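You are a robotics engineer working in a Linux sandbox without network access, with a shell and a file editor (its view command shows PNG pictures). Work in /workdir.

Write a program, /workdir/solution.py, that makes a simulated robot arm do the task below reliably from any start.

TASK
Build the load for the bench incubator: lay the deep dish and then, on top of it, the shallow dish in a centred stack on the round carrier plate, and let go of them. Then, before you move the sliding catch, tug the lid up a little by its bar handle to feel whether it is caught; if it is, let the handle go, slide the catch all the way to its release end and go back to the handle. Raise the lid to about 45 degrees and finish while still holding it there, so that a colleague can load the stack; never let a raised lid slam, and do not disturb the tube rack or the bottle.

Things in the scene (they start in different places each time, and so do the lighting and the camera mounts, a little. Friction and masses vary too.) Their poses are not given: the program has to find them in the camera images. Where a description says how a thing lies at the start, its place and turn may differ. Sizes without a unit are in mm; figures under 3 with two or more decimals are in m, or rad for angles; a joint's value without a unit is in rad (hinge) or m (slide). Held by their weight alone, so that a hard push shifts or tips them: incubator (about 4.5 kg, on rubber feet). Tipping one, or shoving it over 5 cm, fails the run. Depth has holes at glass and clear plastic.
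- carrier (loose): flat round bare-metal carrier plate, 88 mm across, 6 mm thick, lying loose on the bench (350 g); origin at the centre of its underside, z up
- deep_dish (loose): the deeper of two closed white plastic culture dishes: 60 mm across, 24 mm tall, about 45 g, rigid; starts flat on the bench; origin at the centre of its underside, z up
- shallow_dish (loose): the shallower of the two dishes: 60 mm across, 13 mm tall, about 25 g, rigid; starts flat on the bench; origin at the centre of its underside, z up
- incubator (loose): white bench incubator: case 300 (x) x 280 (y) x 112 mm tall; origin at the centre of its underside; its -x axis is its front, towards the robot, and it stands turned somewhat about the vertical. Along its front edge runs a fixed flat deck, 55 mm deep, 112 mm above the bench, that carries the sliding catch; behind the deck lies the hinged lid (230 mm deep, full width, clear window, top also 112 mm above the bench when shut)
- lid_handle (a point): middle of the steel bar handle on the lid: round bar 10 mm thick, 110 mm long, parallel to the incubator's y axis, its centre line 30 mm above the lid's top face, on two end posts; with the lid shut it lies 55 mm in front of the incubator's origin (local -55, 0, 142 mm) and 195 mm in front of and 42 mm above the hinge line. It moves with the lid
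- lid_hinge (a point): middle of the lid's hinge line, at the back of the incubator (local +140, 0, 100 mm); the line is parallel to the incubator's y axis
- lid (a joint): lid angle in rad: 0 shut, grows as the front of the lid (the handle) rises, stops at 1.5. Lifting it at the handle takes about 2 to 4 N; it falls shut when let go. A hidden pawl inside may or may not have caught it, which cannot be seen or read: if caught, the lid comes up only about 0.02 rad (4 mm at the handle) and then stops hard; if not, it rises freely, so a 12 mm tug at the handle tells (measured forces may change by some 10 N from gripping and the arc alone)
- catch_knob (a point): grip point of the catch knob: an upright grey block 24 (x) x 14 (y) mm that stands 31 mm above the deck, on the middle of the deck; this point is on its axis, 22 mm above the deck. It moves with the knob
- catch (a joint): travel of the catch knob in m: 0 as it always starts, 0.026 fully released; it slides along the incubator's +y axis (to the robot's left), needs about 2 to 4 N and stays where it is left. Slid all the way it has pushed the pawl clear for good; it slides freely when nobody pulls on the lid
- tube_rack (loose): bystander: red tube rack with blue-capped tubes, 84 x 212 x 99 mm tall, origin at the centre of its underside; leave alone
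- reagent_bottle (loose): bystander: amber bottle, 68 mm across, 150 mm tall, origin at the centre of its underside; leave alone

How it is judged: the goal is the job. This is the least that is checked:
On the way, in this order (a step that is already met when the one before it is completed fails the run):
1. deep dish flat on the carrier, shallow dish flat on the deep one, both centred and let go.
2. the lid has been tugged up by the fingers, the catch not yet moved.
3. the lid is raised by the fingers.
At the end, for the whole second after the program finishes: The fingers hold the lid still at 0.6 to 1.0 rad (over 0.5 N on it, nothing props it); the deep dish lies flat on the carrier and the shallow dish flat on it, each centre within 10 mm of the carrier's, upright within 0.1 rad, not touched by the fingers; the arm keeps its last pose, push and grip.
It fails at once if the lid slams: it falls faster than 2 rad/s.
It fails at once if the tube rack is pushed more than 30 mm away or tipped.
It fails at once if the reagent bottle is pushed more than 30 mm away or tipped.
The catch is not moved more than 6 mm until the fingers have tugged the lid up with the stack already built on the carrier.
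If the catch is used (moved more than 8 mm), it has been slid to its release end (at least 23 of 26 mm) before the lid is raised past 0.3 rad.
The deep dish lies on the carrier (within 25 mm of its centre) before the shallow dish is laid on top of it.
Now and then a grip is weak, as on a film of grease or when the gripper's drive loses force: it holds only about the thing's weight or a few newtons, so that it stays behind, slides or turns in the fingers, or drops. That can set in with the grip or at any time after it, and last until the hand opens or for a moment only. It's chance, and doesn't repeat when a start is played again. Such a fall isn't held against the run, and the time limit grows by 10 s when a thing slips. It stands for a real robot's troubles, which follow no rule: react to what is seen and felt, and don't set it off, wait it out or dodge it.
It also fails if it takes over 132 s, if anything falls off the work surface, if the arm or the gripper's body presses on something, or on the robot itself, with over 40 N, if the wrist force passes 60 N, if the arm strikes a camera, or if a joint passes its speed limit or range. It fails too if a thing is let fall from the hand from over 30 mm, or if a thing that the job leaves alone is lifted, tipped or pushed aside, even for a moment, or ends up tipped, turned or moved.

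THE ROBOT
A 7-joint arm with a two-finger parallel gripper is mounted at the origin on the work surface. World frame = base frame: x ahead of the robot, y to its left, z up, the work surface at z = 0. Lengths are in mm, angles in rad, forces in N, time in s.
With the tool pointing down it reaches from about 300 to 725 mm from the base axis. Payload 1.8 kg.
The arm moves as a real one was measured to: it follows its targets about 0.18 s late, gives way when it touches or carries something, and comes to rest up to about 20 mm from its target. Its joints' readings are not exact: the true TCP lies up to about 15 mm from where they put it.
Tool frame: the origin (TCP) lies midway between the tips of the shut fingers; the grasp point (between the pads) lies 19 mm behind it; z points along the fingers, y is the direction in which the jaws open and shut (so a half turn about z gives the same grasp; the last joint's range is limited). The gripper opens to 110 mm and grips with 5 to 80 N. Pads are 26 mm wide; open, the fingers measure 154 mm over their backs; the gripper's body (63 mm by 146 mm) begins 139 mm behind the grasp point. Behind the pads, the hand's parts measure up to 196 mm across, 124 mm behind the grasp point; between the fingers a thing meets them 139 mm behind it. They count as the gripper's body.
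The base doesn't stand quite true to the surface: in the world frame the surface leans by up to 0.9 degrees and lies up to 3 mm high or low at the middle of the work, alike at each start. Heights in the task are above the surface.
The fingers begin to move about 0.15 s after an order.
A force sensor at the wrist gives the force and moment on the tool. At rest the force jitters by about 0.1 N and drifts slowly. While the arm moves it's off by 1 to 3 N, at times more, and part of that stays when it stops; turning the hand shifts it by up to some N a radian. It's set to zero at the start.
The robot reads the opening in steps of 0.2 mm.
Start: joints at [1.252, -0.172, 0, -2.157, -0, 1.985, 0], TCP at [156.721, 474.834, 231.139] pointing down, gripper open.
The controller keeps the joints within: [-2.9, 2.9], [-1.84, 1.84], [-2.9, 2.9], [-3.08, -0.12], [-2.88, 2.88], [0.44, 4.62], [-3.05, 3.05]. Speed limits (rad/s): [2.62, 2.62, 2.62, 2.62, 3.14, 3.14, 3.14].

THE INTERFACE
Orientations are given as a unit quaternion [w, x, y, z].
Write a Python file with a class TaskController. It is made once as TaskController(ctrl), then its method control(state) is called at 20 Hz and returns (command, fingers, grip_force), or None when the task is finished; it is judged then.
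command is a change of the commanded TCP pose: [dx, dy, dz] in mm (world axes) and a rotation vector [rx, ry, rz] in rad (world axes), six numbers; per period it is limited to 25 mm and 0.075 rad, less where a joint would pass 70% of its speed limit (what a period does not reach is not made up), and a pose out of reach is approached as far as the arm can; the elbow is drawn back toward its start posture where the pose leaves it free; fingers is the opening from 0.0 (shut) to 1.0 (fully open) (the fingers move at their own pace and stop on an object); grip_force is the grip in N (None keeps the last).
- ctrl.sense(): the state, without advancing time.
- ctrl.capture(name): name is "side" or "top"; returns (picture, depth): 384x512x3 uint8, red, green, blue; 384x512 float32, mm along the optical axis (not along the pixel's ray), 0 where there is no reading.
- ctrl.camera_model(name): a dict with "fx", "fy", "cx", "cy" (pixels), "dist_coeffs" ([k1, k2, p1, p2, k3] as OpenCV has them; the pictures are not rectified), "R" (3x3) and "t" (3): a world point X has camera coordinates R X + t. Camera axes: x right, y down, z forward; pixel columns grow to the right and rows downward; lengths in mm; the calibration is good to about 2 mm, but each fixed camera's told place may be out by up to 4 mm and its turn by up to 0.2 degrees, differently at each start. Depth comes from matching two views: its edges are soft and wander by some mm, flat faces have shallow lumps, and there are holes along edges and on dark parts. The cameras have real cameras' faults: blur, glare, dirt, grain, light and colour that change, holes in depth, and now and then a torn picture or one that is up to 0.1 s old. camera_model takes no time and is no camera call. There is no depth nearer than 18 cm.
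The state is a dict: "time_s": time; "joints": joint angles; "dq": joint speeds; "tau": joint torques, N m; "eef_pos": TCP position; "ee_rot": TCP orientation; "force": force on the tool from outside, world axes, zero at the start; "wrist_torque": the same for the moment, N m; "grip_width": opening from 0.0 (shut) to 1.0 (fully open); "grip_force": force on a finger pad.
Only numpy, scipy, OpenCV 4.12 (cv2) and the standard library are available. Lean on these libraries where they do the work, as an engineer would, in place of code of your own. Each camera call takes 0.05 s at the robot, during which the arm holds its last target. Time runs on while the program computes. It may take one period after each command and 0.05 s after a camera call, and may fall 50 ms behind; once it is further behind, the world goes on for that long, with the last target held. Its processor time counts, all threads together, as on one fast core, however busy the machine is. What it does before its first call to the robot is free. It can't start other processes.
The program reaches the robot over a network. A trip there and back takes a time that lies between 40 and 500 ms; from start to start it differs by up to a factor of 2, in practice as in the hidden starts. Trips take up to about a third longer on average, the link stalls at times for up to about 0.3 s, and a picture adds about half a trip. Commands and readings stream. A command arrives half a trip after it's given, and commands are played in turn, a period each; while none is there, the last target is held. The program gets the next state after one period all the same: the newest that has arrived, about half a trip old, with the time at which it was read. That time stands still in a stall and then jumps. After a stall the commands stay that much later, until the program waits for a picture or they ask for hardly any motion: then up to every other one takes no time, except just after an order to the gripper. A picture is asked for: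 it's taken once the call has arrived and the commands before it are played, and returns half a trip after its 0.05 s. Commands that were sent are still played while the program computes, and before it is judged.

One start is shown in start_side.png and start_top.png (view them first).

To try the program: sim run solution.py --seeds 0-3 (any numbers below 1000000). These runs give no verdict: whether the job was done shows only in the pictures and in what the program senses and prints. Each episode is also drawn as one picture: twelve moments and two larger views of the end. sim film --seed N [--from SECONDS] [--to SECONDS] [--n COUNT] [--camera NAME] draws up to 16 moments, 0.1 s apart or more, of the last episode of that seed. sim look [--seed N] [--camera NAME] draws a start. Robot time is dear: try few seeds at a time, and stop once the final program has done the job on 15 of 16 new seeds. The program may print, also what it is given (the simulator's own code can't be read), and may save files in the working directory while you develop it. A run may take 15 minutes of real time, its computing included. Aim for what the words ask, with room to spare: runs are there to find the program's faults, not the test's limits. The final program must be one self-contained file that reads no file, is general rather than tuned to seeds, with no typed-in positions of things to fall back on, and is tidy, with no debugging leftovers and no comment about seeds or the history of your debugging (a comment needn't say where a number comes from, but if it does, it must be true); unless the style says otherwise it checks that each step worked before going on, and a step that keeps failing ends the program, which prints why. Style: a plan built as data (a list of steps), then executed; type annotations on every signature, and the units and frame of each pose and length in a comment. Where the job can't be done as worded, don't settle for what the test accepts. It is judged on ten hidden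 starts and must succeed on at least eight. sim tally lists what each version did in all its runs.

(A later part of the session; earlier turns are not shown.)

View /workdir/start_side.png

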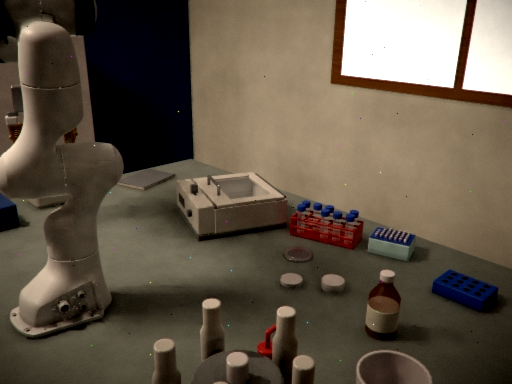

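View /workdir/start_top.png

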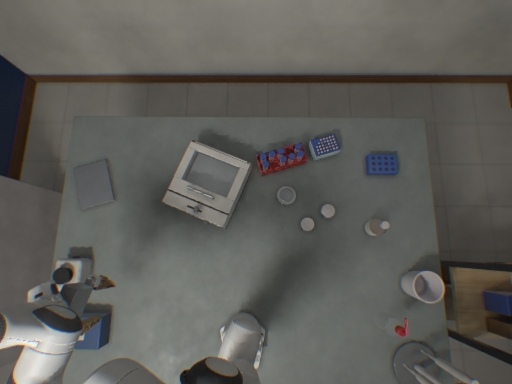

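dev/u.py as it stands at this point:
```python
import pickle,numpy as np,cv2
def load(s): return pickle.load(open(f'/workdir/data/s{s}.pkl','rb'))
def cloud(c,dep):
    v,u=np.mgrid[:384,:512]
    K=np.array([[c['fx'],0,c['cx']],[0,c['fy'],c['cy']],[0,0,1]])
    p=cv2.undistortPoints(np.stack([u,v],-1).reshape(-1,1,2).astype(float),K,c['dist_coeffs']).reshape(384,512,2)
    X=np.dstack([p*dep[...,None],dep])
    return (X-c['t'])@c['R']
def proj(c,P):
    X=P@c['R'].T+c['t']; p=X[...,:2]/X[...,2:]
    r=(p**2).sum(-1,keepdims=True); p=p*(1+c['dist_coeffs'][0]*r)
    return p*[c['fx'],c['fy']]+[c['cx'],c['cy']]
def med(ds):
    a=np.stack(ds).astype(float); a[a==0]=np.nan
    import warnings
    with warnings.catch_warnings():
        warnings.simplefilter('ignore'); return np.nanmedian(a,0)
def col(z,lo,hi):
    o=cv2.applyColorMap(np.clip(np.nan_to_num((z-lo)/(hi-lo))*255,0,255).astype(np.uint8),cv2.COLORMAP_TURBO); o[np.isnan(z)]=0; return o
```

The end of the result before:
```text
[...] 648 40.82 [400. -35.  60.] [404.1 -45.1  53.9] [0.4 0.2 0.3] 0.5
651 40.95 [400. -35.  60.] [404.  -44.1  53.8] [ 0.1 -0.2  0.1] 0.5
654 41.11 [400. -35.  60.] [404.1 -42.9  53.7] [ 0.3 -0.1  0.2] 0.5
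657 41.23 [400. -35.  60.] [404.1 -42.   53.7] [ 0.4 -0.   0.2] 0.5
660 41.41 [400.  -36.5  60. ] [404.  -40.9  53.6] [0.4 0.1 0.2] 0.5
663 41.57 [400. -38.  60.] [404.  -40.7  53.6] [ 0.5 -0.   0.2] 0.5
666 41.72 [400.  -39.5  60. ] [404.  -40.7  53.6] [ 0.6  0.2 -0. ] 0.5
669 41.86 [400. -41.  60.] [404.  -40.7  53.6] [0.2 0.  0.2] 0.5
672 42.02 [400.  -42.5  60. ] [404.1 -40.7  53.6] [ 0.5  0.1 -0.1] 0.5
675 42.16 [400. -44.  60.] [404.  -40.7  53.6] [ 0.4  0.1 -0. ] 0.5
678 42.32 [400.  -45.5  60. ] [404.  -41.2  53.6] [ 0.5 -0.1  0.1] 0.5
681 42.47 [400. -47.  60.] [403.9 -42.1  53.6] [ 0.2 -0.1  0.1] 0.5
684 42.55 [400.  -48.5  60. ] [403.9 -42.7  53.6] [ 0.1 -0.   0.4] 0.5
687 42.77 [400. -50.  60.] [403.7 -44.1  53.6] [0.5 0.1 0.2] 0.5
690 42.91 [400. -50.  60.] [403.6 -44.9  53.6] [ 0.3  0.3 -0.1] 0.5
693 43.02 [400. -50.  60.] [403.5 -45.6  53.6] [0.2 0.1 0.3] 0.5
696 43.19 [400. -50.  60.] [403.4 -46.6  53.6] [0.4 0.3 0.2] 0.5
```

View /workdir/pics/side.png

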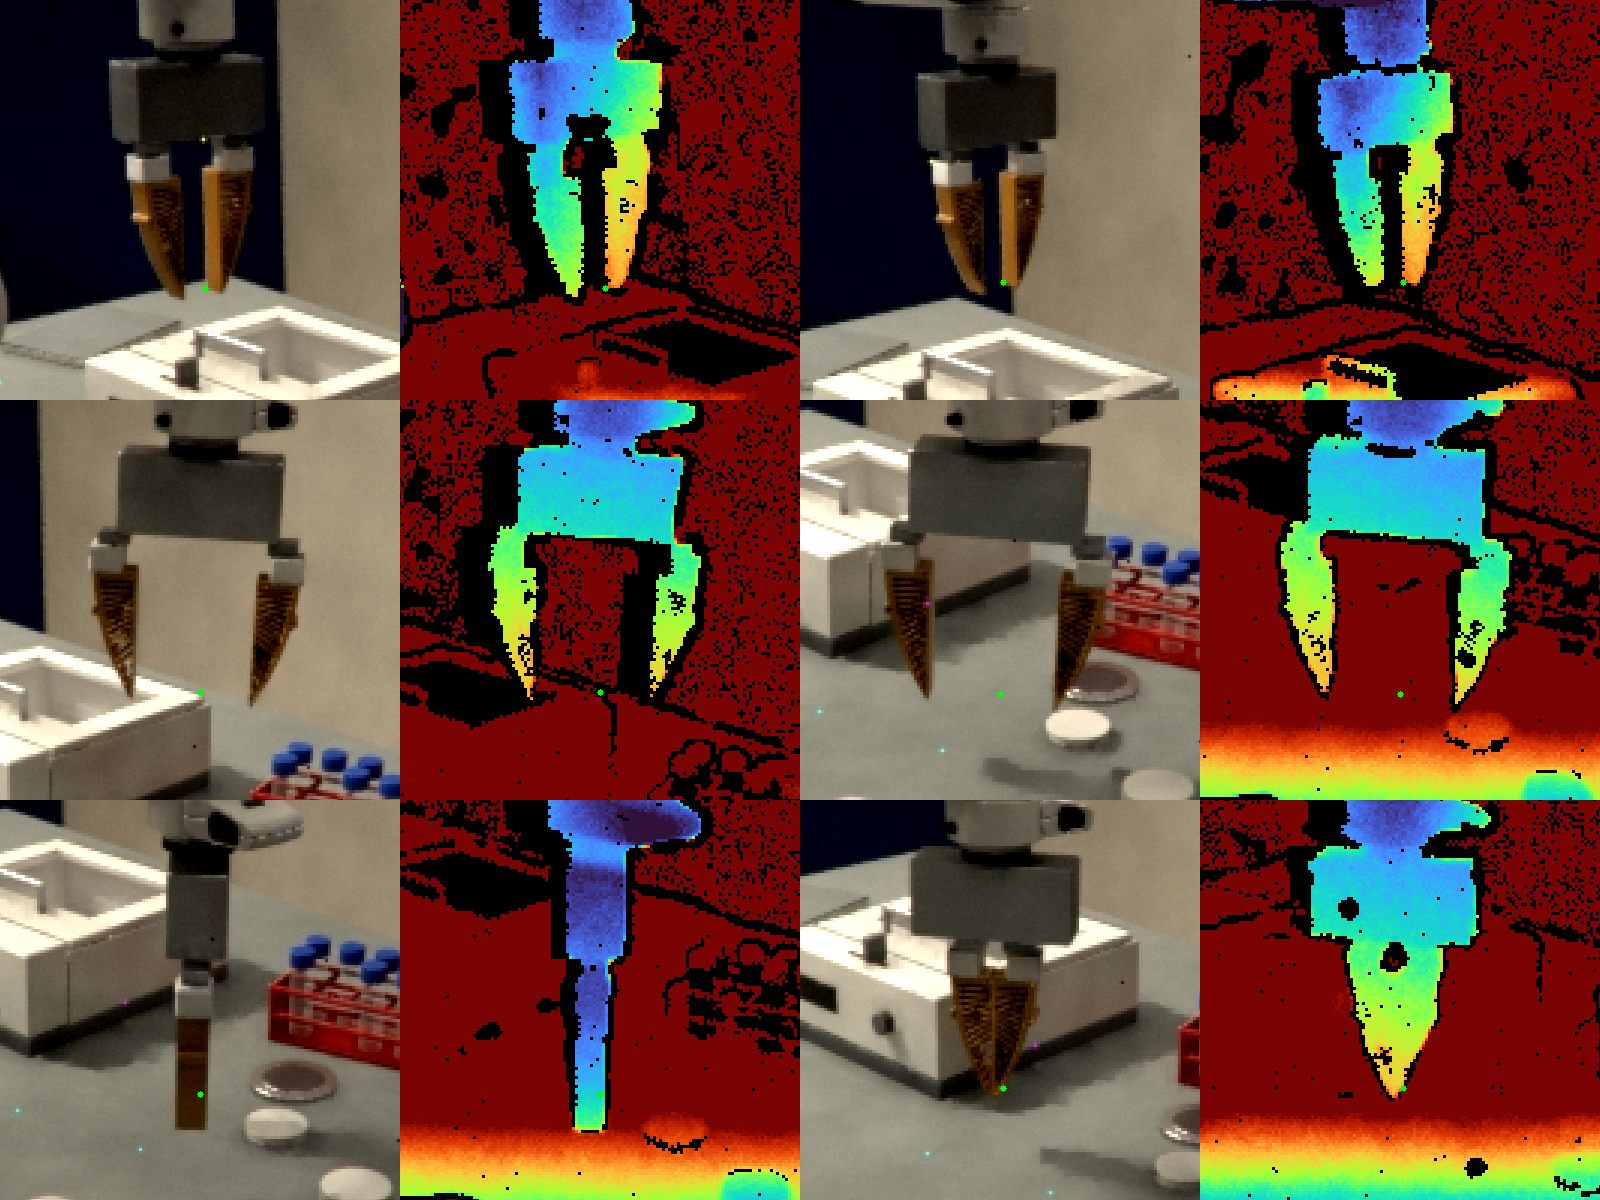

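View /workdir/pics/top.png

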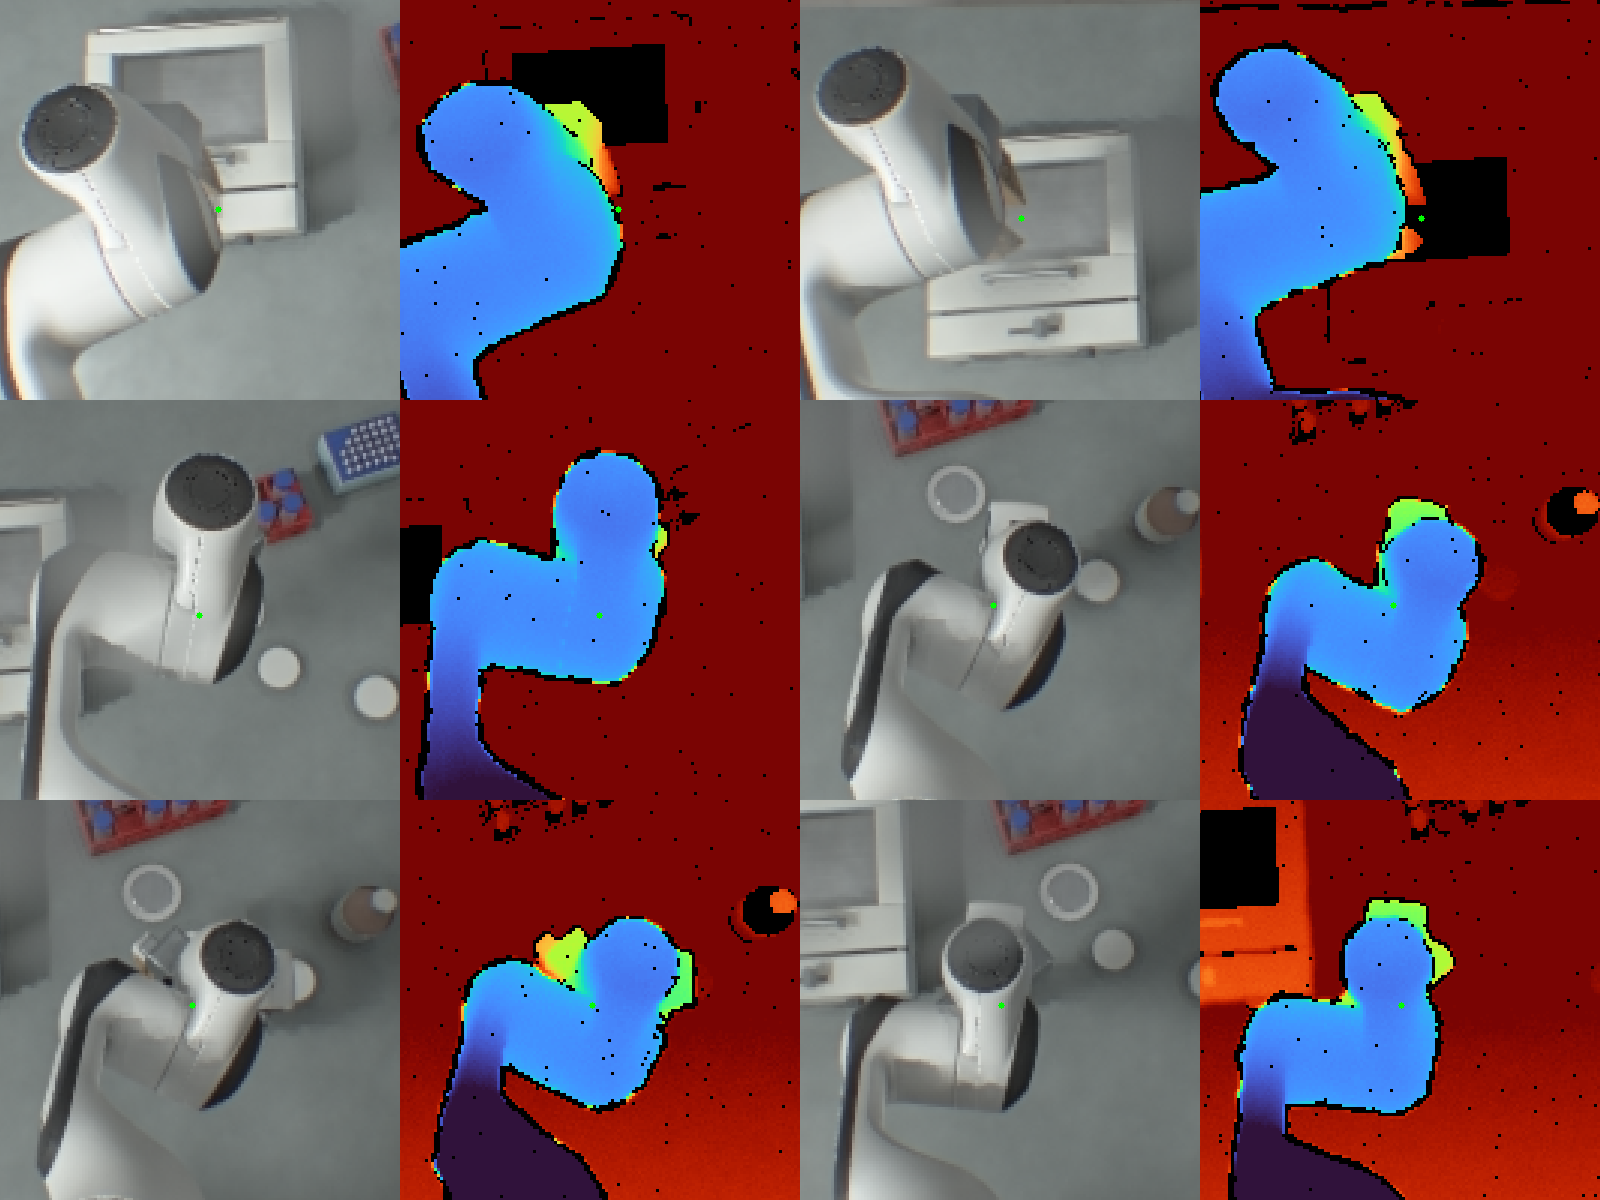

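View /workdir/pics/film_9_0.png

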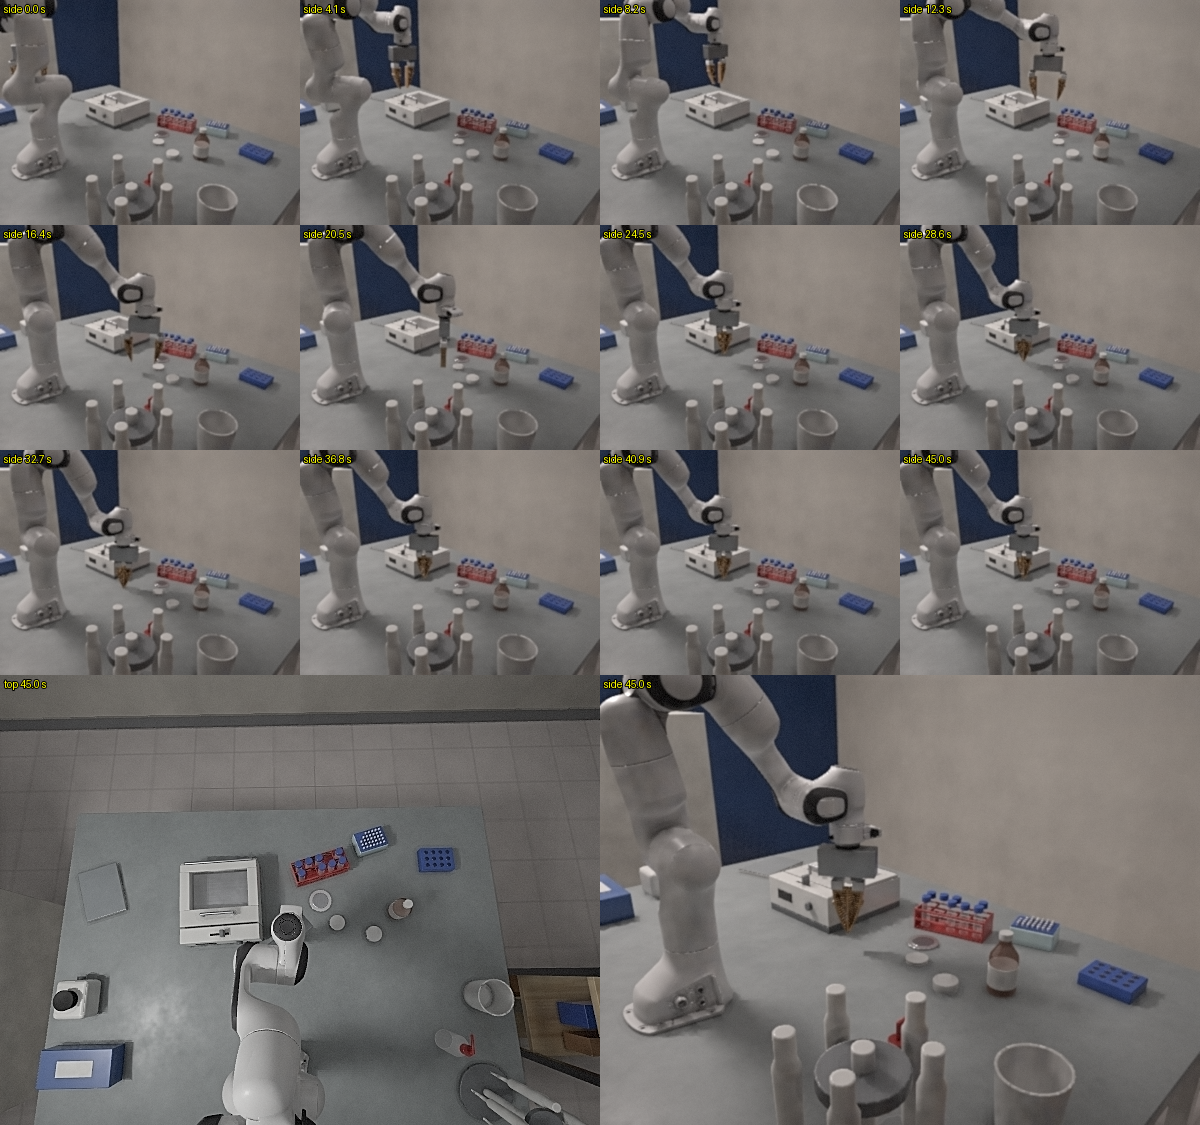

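```bash
cd /workdir/dev; cat > kin.py <<'E'
import numpy as np
from scipy.spatial.transform import Rotation as Ro
A=[0,0,0,82.5,-82.5,0,88];D=[333,0,316,0,384,0,0];AL=np.array([0,-1,1,1,-1,1,1])*np.pi/2
def fk(q,L=107+0.):
    T=np.eye(4);o=[];z=[]
    for a,d,al,t in zip(A,D,AL,q):
        ca,sa,c,s=np.cos(al),np.sin(al),np.cos(t),np.sin(t)
        T=T@np.array([[c,-s,0,a],[s*ca,c*ca,-sa,-sa*d],[s*sa,c*sa,ca,ca*d],[0,0,0,1]]);o.append(T[:3,3]);z.append(T[:3,2])
    p=T[:3,3]+T[:3,2]*L;o=np.array(o);z=np.array(z)
    return p,T[:3,:3],np.vstack([np.cross(z,p-o).T,z.T])
def rot(st): return Ro.from_quat(st['ee_rot'],scalar_first=True)
E
cat > v4.py <<'E'
from u import *; from kin import *
d=pickle.load(open('../data/e1.pkl','rb'))
np.set_printoptions(suppress=True,precision=2,linewidth=220)
for st,im in d['shots']:
    p,R,J=fk(st['joints']); print(st['joints'],R.T@(st['eef_pos']-p),(Ro.from_matrix(R).inv()*rot(st)).as_rotvec(),rot(st).as_matrix()[:,2]*1000)
c=d['cam']['side']; ims=[]
for st,im in d['shots'][1:7]:
    dep=im['side'][1].astype(float); dep[dep==0]=np.nan
    P=(cloud(c,dep)-st['eef_pos'])@rot(st).as_matrix()
    m=(abs(P[...,0])<80)&(abs(P[...,1])<120)&(P[...,2]<20)&(P[...,2]>-300)
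    o=np.zeros((640,800,3),np.uint8)
    for x in range(0,800,20): o[:,x]=40
    for x in range(0,640,20): o[x]=40
    o[600]=o[:,240]=o[:,640]=100
    for p,k in zip(P[m],im['side'][0][m]):
        k=tuple(int(min(255,v*2+40)) for v in k[::-1])
        cv2.circle(o,(int(240+2*p[1]),int(600+2*p[2])),2,k,-1);cv2.circle(o,(int(640+2*p[0]),int(600+2*p[2])),1,k,-1)
    ims.append(o)
cv2.imwrite('../pics/a.png',np.vstack([np.hstack(ims[i*2:i*2+2]) for i in range(3)]))
for i,(st,p,q,f) in enumerate(d['log']):
    if i%8==0: print(i,(p-st['eef_pos']),(Ro.from_quat(q)*rot(st).inv()).as_rotvec()*1000,st['dq']*10,st['tau'])
E
python3 v4.py
```

View /workdir/pics/a.png

```text
[ 1.25 -0.17  0.   -2.16 -0.    1.99  0.  ] [ -0.   -0.  241.3] [ 0.  0. -0.] [   -0.87    -2.66 -1000.  ]
[ 0.61 -0.3  -0.24 -2.28 -0.09  1.97 -1.14] [  0.   -0.  241.3] [ 0.  0. -0.] [ -11.83  -21.35 -999.7 ]
[ 0.48  0.11 -0.14 -1.85  0.    1.96 -1.21] [  0.   -0.  241.3] [0. 0. 0.] [  10.86   -8.41 -999.91]
[-0.01 -0.04 -0.18 -2.1   0.    2.04 -0.91] [  0.   -0.  241.3] [ 0.  0. -0.] [ -16.6    12.28 -999.79]
[-0.3  -0.08 -0.16 -2.54 -0.02  2.45 -1.13] [  0.   -0.  241.3] [ 0.  0. -0.] [ -14.88    7.84 -999.86]
[-0.43 -0.08 -0.03 -2.54 -0.02  2.45  0.32] [ -0.   -0.  241.3] [ 0. -0. -0.] [ -16.76   -0.68 -999.86]
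[-0.15 -0.19  0.03 -2.67 -0.01  2.46 -0.8 ] [  0.   -0.  241.3] [ 0.  0. -0.] [ -22.72   -8.89 -999.7 ]
[-0.14 -0.05  0.01 -2.72 -0.01  2.66 -0.8 ] [  0.   -0.  241.3] [ 0.  0. -0.] [  -5.19   -4.84 -999.97]
0 [ 0.82 -0.18  1.59] [ 2.69 -0.89 -1.78] [-0.01 -0.   -0.01  0.    0.    0.01  0.  ] [ -0.21 -27.74  -0.39  25.36   0.75   2.68   0.02]
8 [ 50.29 -45.9    7.47] [   2.62   -1.07 -134.4 ] [ 0.   -0.01 -0.    0.   -0.01  0.   -0.  ] [ -0.29 -27.74  -0.48  25.33   0.76   2.72   0.  ]
16 [ 122.91 -121.8    20.83] [   3.4    -8.51 -337.67] [-2.25 -1.18 -1.82 -1.24  0.    0.   -0.02] [ -3.32 -31.12  -2.94  25.3   -0.11   2.11   0.37]
24 [ 116.43 -124.6    20.45] [  -4.45   -8.18 -344.77] [-4.26 -2.32 -3.   -1.13 -1.13 -0.9  -0.02] [ -1.61 -26.37  -0.4   25.26  -0.06   1.9    0.46]
32 [ 45.42 -53.32  11.64] [ -13.17   -4.08 -115.17] [-3.73 -0.04 -2.07  0.09 -0.47 -0.   -0.02] [ -0.13 -24.01   2.19  27.18   0.04   2.08   0.27]
40 [ 14.14 -39.93  -5.4 ] [-23.93  -2.49 355.63] [-0.43 -0.01  0.    0.16  0.   -0.07  0.01] [ -0.25 -21.73   3.4   26.85   0.2    1.94  -0.1 ]
48 [ 23.15 -77.57 -18.14] [-20.3   -4.92 688.64] [-1.34  0.08 -0.03 -0.05 -0.31  0.   -8.64] [ -2.01 -22.15   0.44  25.17  -0.16   2.05  -0.67]
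56 [ 12.45 -43.55  -8.92] [  3.17 -17.41 412.29] [ -0.95  -0.01  -1.73  -0.77  -0.63   0.23 -13.35] [ -1.04 -23.54   2.1   25.32  -0.09   3.22  -0.6 ]
64 [ 2.06 -8.6   3.06] [  3.4  -24.63  88.16] [-1.16  0.01 -0.04 -0.45  0.01  0.39 -6.22] [ -0.61 -23.51   2.98  25.4   -0.04   3.2   -0.44]
72 [ 0.18 -1.24  4.55] [  7.68 -21.32  21.15] [-1.14 -0.    1.21 -0.06  0.01  0.02 -0.23] [ -1.28 -23.42   3.28  25.19   0.73   3.17  -0.5 ]
80 [3.72 4.37 3.23] [ 21.47 -11.7   14.63] [-0.    0.01 -0.    0.    0.    0.    0.  ] [ -1.25 -23.54   2.5   25.3    1.55   3.26  -0.51]
88 [76.06 32.19  3.22] [ 21.42 -11.65  14.65] [-0.1  -0.    0.08 -0.    0.05  0.03 -0.04] [ -1.29 -23.44   2.56  25.32   1.57   3.27  -0.52]
96 [110.34  42.48   0.71] [ 2.75  3.19 13.85] [-0.58  4.61  0.3   4.82  1.46  0.26 -1.1 ] [ -1.15 -21.37   2.13  28.24   1.6    3.51  -0.57]
104 [19.59  8.49  4.48] [ 3.15 20.95 15.55] [-0.89  5.72  0.65  6.01  0.83 -0.66 -0.54] [ -1.53 -36.41   0.17  26.96   1.47   1.95  -0.46]
112 [-0.13  2.22  8.74] [13.27 12.97 15.56] [-0.59  0.02  0.58  0.36 -0.01 -0.32  0.  ] [ -1.46 -38.25  -0.1   27.27   1.42   2.15  -0.51]
120 [-0.47  1.29  7.59] [11.17 12.46 14.03] [-0.46 -0.01  0.49  0.   -0.    0.   -0.01] [ -1.43 -38.43  -0.04  27.49   1.37   2.17  -0.5 ]
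128 [ -5.09 -36.77   4.14] [  8.9   10.48 -94.83] [ 0.    0.01  0.    0.   -0.   -0.    0.  ] [ -1.46 -38.57   0.05  27.49   1.17   2.16  -0.46]
136 [ -20.08 -104.38   -3.63] [  10.27    6.96 -307.58] [-1.79 -0.17  0.02 -0.36 -0.   -0.01  0.24] [ -2.85 -39.98  -2.13  24.93   1.13   2.15   0.58]
144 [ -24.61 -134.74   -7.38] [   6.47  -17.66 -412.45] [-2.31 -2.02 -1.14 -2.74 -0.01  0.27  2.6 ] [ -2.8  -38.12  -2.42  25.23   0.56   3.23   0.61]
152 [ -18.71 -107.7    -6.19] [  -8.45  -19.78 -334.86] [-3.05 -1.32 -1.36 -2.19 -0.01  0.93  2.56] [ -1.58 -34.38  -0.94  25.29  -0.07   3.18   0.63]
160 [ -8.18 -46.38   0.51] [ -15.    -17.66 -154.26] [-2.56 -0.18 -0.68 -0.69 -0.02  0.54  1.8 ] [ -0.75 -33.04   0.03  25.19  -0.05   3.26   0.56]
168 [-1.29 -5.58  4.56] [-15.63 -16.51 -31.46] [-0.81 -0.    0.01 -0.08  0.    0.11  0.6 ] [ -0.56 -32.65   0.93  25.13   0.04   3.22   0.51]
176 [-0.76 -2.61  4.67] [-14.76 -16.34 -16.8 ] [-0.73 -0.    0.83 -0.01  0.    0.01  0.08] [ -1.45 -32.74   0.66  25.04   0.14   3.21   0.51]
184 [-4.27 -5.28  0.33] [-12.41 -16.52 -16.31] [ 0.01  0.   -0.01  0.   -0.    0.01  0.  ] [ -1.35 -33.11   0.69  25.07   0.29   3.22   0.46]
192 [-43.34 -37.73 -45.09] [-12.34 -16.48 -15.93] [-0.26 -0.01  0.2  -0.15 -0.01  0.16  0.  ] [ -1.64 -32.97   0.5   24.72   0.25   3.22   0.44]
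200 [-79.61 -64.44 -81.22] [-11.81 -16.75  15.34] [-1.89 -0.71  0.02 -4.03 -0.33  3.22 -1.13] [ -2.   -32.1   -0.83  23.75  -0.22   3.18  -0.51]
208 [-54.77 -41.86 -51.18] [ -9.98 -18.34  21.75] [-2.34 -0.17 -1.1  -5.   -0.29  4.77 -3.11] [ -1.22 -29.89  -0.34  23.17  -0.23   3.18  -0.51]
216 [-4.6  -7.15 -1.06] [-12.84 -15.4   22.8 ] [-1.37 -0.01  0.02 -1.81 -0.    1.86 -1.36] [ -0.35 -27.46   0.63  22.44  -0.25   3.33  -0.52]
224 [ 1.16 -3.87  4.12] [-12.01 -13.92  21.06] [-0.56  0.    0.67  0.01 -0.01  0.03 -0.01] [ -1.27 -27.07   1.03  21.51  -0.07   3.24  -0.5 ]
232 [ 1.1  -3.64  3.93] [ -9.98 -14.33  17.61] [-0.64 -0.01  0.63 -0.    0.   -0.   -0.02] [ -1.21 -27.23   1.04  21.42   0.11   3.23  -0.5 ]
240 [ 1.26 -3.08  3.74] [  -9.01  -14.24 -161.1 ] [-0.13 -0.    0.13 -0.   -0.   -0.01  0.01] [ -1.28 -27.28   0.94  21.44   0.33   3.27  -0.41]
248 [ 2.62 -0.21  3.65] [ -10.35  -13.25 -498.6 ] [-0.72 -0.    0.62 -0.   -0.01 -0.01  4.18] [ -0.83 -27.32   1.15  21.41   0.74   3.24   0.38]
256 [ 2.47 -0.31  3.51] [  -9.52  -14.01 -663.29] [-0.86 -0.    0.91 -0.   -0.01 -0.   10.19] [ -1.31 -27.34   0.71  21.39   1.01   3.23   0.6 ]
264 [2.42 0.23 3.34] [  -6.32  -15.49 -578.17] [-0.83  0.    0.84  0.01  0.    0.02 11.56] [ -1.31 -27.33   0.68  21.34   1.11   3.18   0.57]
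272 [2.49 0.84 3.23] [  -1.64  -16.83 -268.8 ] [-0.54 -0.    0.53  0.   -0.01  0.    8.05] [ -1.28 -27.32   0.61  21.26   1.32   3.1    0.51]
280 [2.73 1.4  3.2 ] [  1.18 -17.27 -50.3 ] [-0.19  0.01  0.18 -0.    0.02 -0.01  2.24] [ -1.18 -27.27   0.65  21.23   1.42   3.14   0.44]
288 [2.81 1.56 3.2 ] [  0.56 -16.83 -25.56] [-0.06 -0.    0.04 -0.    0.02  0.    0.05] [ -1.15 -27.25   0.67  21.23   1.38   3.14   0.5 ]
296 [2.8  2.44 3.2 ] [  0.55 -16.78 -15.43] [-0. -0.  0.  0.  0.  0. -0.] [ -1.18 -27.26   0.62  21.26   1.39   3.1    0.46]
304 [ 2.79 23.47  3.2 ] [  2.31 -16.66 194.95] [-0.   -0.    0.02  0.    0.   -0.    0.  ] [ -1.11 -27.28   0.72  21.21   1.39   3.14   0.41]
312 [ 1.   55.15  5.05] [  6.36 -19.7  528.39] [ 0.52 -0.14  0.56 -0.5  -0.    0.19 -4.71] [  0.92 -28.31   1.08  20.74   1.     3.12  -0.6 ]
320 [ 0.33 75.5   6.39] [ 10.47 -21.78 725.05] [ 1.72 -0.97  0.36 -1.07  0.    0.09 -7.71] [  0.95 -27.32   1.13  20.66   1.18   3.05  -0.61]
328 [-0.03 60.46  5.72] [ 11.84 -21.43 609.67] [ 1.34 -0.77  0.3  -0.79 -0.01  0.06 -4.27] [ -0.33 -25.28  -0.26  20.95   1.16   3.18  -0.7 ]
336 [ 0.37 38.59  5.7 ] [ 10.6  -22.19 362.27] [ 2.32 -0.57  0.2  -0.64  0.11  0.04 -7.21] [  0.37 -24.69   0.43  20.76   1.3    3.19  -0.53]
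344 [0.68 7.48 5.47] [  9.25 -22.78  64.4 ] [ 0.86 -0.2   0.01 -0.21  0.    0.02 -2.92] [ -0.05 -24.    -0.1   20.76   1.27   3.2   -0.46]
352 [0.88 3.6  5.44] [  9.01 -22.68  15.5 ] [ 0.    0.   -0.   -0.01  0.01 -0.01 -0.09] [  0.28 -23.94  -0.18  20.78   1.13   3.18  -0.51]
360 [ 0.76  2.81 -9.56] [  9.03 -22.64  12.77] [ 0.    0.01  0.   -0.   -0.    0.01 -0.  ] [  0.32 -23.94  -0.76  20.73   1.09   3.22  -0.48]
368 [  0.37   2.83 -23.66] [  9.44 -18.55  12.72] [ 0.01  0.01 -0.   -0.9   0.    1.73 -0.  ] [  0.31 -20.85  -0.75  19.32   1.07   3.22  -0.43]
376 [ 5.23  1.35 -0.27] [  8.05 -13.18  11.43] [-0.    0.54 -0.   -0.   -0.    0.36 -0.01] [  0.29 -23.34  -0.84  20.53   0.89   3.24  -0.45]
384 [ 5.11  1.18 -4.46] [  7.95 -13.16  11.02] [ 0.07  0.   -0.05 -0.    0.    0.01  0.  ] [  0.36 -22.85  -0.94  20.28   0.86   3.26  -0.41]
392 [ 4.04  1.16 -9.19] [  7.96 -10.2   10.92] [ 0.05  0.17 -0.03  0.01  0.01  0.23  0.  ] [  0.32 -21.95  -0.95  19.5    0.86   3.25  -0.38]
400 [ 3.65  1.03 -9.13] [  7.12 -10.89  10.96] [ 0.02  0.2  -0.01 -0.01  0.    0.15  0.01] [  0.31 -22.69  -0.93  19.36   0.82   3.2   -0.45]
408 [  3.05   0.97 -10.86] [  6.73 -10.11  10.94] [ 0.04  0.38 -0.04 -0.03 -0.    0.39  0.  ] [  0.3  -22.67  -0.89  18.93   0.82   3.23  -0.4 ]
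416 [  3.     0.8  -10.18] [  6.01 -10.43  10.93] [ 0.03  0.36 -0.03 -0.02 -0.    0.38 -0.  ] [  0.35 -23.02  -0.91  18.71   0.76   3.23  -0.39]
424 [  2.93   0.72 -12.32] [  5.72 -10.38  10.89] [ 0.03  0.35 -0.04 -0.03 -0.    0.38  0.01] [  0.28 -23.16  -0.89  18.56   0.72   3.24  -0.4 ]
432 [  2.87   0.53 -10.62] [  4.99 -10.6   10.9 ] [ 0.02  0.3  -0.03 -0.01 -0.    0.28 -0.  ] [  0.34 -23.52  -0.82  18.24   0.69   3.25  -0.38]
440 [  2.7    0.41 -10.94] [  4.6  -10.15  10.86] [ 0.02  0.3  -0.02  0.02  0.    0.35 -0.  ] [  0.3  -23.69  -0.77  17.86   0.68   3.2   -0.44]
448 [  2.58   0.42 -15.48] [ 4.6  -9.4  10.91] [ 0.02  0.   -0.02 -0.05  0.    0.1  -0.01] [  0.29 -22.22  -0.78  17.24   0.68   3.44  -0.38]
456 [  2.51   0.41 -20.06] [ 4.71 -8.08 10.87] [ 0.02 -0.01 -0.03 -0.04  0.01  0.08 -0.  ] [  0.3  -21.25  -0.79  16.75   0.64   3.58  -0.38]
464 [  2.45   0.39 -20.99] [ 4.82 -6.48 10.86] [ 0.02 -0.   -0.02 -0.03  0.    0.06 -0.01] [  0.25 -19.93  -0.84  16.18   0.67   3.73  -0.4 ]
472 [  2.39   0.37 -20.78] [ 4.92 -5.17 10.84] [ 0.01  0.   -0.01 -0.01  0.    0.01 -0.  ] [  0.25 -18.77  -0.79  15.72   0.62   3.89  -0.34]
480 [  2.39   0.37 -19.58] [ 4.86 -5.15 10.88] [-0.   -0.   -0.    0.   -0.    0.   -0.01] [  0.28 -18.78  -0.81  15.7    0.64   3.92  -0.35]
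488 [  2.4    0.37 -14.77] [ 4.86 -5.17 10.88] [ 0.  0. -0. -0.  0.  0. -0.] [  0.34 -18.94  -0.75  15.78   0.61   3.84  -0.39]
496 [ 2.39  0.37 -9.98] [ 4.84 -5.15 10.91] [ 0.01 -0.01 -0.02 -0.   -0.01  0.    0.01] [  0.29 -19.89  -0.76  16.21   0.66   3.68  -0.38]
504 [ 2.3   0.38 -5.28] [ 4.86 -4.87 10.92] [ 0.01 -0.   -0.02  0.01  0.   -0.01  0.  ] [  0.29 -21.24  -0.77  16.91   0.64   3.41  -0.37]
512 [ 2.17  0.39 -0.65] [ 4.9  -4.48 10.9 ] [ 0.01 -0.01 -0.01 -0.   -0.   -0.02 -0.  ] [  0.28 -22.33  -0.8   17.49   0.64   3.17  -0.38]
520 [ 2.24  0.39 10.98] [ 4.89 -4.63 10.91] [ 0.01 -0.02 -0.01 -0.01 -0.01 -0.02 -0.01] [  0.27 -23.49  -0.87  18.12   0.62   2.97  -0.39]
528 [ 2.27  0.39 58.94] [ 4.89 -4.71 10.92] [ 0.   -0.02  0.01  0.   -0.   -0.01  0.  ] [  0.31 -24.47  -0.79  18.65   0.63   2.79  -0.4 ]
536 [ 2.61  0.67 47.32] [  5.03 -10.31  11.24] [ 0.01 -3.54 -0.02  1.11 -0.02 -5.23 -0.  ] [  0.31 -28.97  -0.75  22.45   0.63   2.27  -0.42]
544 [0.15 1.91 2.03] [ 9.82  8.95 11.28] [ 0.    0.01  0.01 -0.05 -0.01 -0.14  0.  ] [  0.3  -21.68  -1.02  20.9    0.85   2.08  -0.4 ]
552 [4.53 1.79 2.17] [ 9.68  7.94 11.12] [ 0.02 -0.01  0.   -0.01  0.01 -0.01 -0.01] [  0.34 -21.4   -0.96  21.67   0.84   2.27  -0.42]
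560 [8.49 1.39 2.18] [ 9.67  7.93 10.13] [ 0.03  0.01 -0.01 -0.01 -0.01  0.   -0.  ] [  0.31 -21.13  -0.92  22.65   0.88   2.42  -0.35]
568 [10.66  1.18  1.78] [9.77 9.05 9.24] [0.02 0.19 0.01 0.25 0.   0.   0.01] [  0.29 -21.01  -0.91  22.9    0.91   2.47  -0.32]
576 [7.21 1.25 1.79] [9.7  9.47 8.51] [0.03 0.29 0.   0.29 0.   0.   0.  ] [  0.34 -21.46  -0.86  22.89   0.9    2.45  -0.27]
584 [1.67 1.28 2.12] [9.55 9.01 8.04] [-0.    0.01  0.01  0.    0.01 -0.   -0.  ] [  0.33 -21.78  -0.89  22.86   0.86   2.45  -0.3 ]
592 [-2.31  1.28  2.13] [9.56 8.97 8.  ] [-0.  0. -0.  0.  0.  0. -0.] [  0.32 -21.96  -0.98  22.15   0.84   2.28  -0.32]
600 [-6.3   1.46  2.13] [9.47 9.   8.52] [-0.   -0.   -0.03 -0.01  0.   -0.   -0.  ] [  0.23 -22.18  -0.97  21.42   0.81   2.2   -0.32]
608 [-8.88  1.76  2.53] [9.04 7.04 9.65] [ 0.   -0.   -0.02 -0.1   0.   -0.01  0.  ] [  0.15 -22.71  -0.95  20.76   0.81   2.15  -0.31]
616 [-6.11  1.67  4.31] [ 8.37  2.51 10.33] [-0.01 -0.   -0.03 -0.15  0.    0.    0.  ] [  0.18 -23.27  -0.97  20.75   0.83   2.19  -0.35]
624 [-4.09  5.09  5.6 ] [ 7.9  -0.79 10.76] [-0.    0.01  0.    0.    0.    0.01  0.01] [  0.19 -23.46  -1.01  20.74   0.79   2.26  -0.37]
632 [-4.13  8.21  5.65] [ 7.88 -0.89  8.63] [ 0.17 -0.    0.01 -0.02  0.   -0.01 -0.  ] [  0.33 -23.48  -0.58  20.69   0.84   2.27  -0.24]
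640 [-4.08  9.58  5.88] [ 7.82 -1.48  2.2 ] [ 0.16 -0.   -0.   -0.01 -0.   -0.01  0.  ] [  0.36 -23.58  -0.29  20.73   1.06   2.26  -0.05]
648 [-4.05 10.14  6.12] [ 7.76 -2.05 -4.98] [ 0.19 -0.   -0.   -0.    0.    0.   -0.01] [  0.29 -23.61  -0.05  20.68   1.2    2.25   0.05]
656 [-4.04  7.15  6.32] [  7.7   -2.56 -12.28] [ 0.18 -0.    0.01 -0.02  0.   -0.   -0.  ] [  0.31 -23.67   0.22  20.62   1.33   2.29   0.3 ]
664 [-4.06  2.24  6.41] [  7.69  -2.75 -15.74] [ 0.01  0.01  0.01  0.    0.   -0.01 -0.  ] [  0.31 -23.68   0.04  20.69   1.29   2.29   0.31]
672 [-4.06 -1.76  6.4 ] [  7.69  -2.75 -15.74] [ 0.01  0.   -0.    0.    0.   -0.01  0.  ] [ -0.2  -23.68  -0.7   20.73   1.2    2.29   0.26]
680 [-3.94 -4.72  6.41] [  7.11  -2.73 -12.77] [-0.  -0.  -0.2  0.   0.   0.   0. ] [ -0.64 -23.67  -1.01  20.84   1.06   2.29   0.12]
688 [-3.66 -5.67  6.42] [ 5.73 -2.61 -5.51] [ 0.   -0.   -0.18 -0.   -0.01 -0.    0.  ] [ -0.9  -23.66  -0.95  20.84   0.92   2.3   -0.06]
696 [-3.4  -3.38  6.42] [ 4.47 -2.5   1.03] [ 0.01  0.01 -0.17  0.01  0.   -0.01  0.  ] [ -1.18 -23.61  -0.87  20.99   0.71   2.34  -0.18]
/workdir/dev/v4.py:16: RuntimeWarning: overflow encountered in scalar add
  k=tuple(int(min(255,v*2+40)) for v in k[::-1])
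/workdir/dev/v4.py:16: RuntimeWarning: overflow encountered in scalar multiply
  k=tuple(int(min(255,v*2+40)) for v in k[::-1])
```

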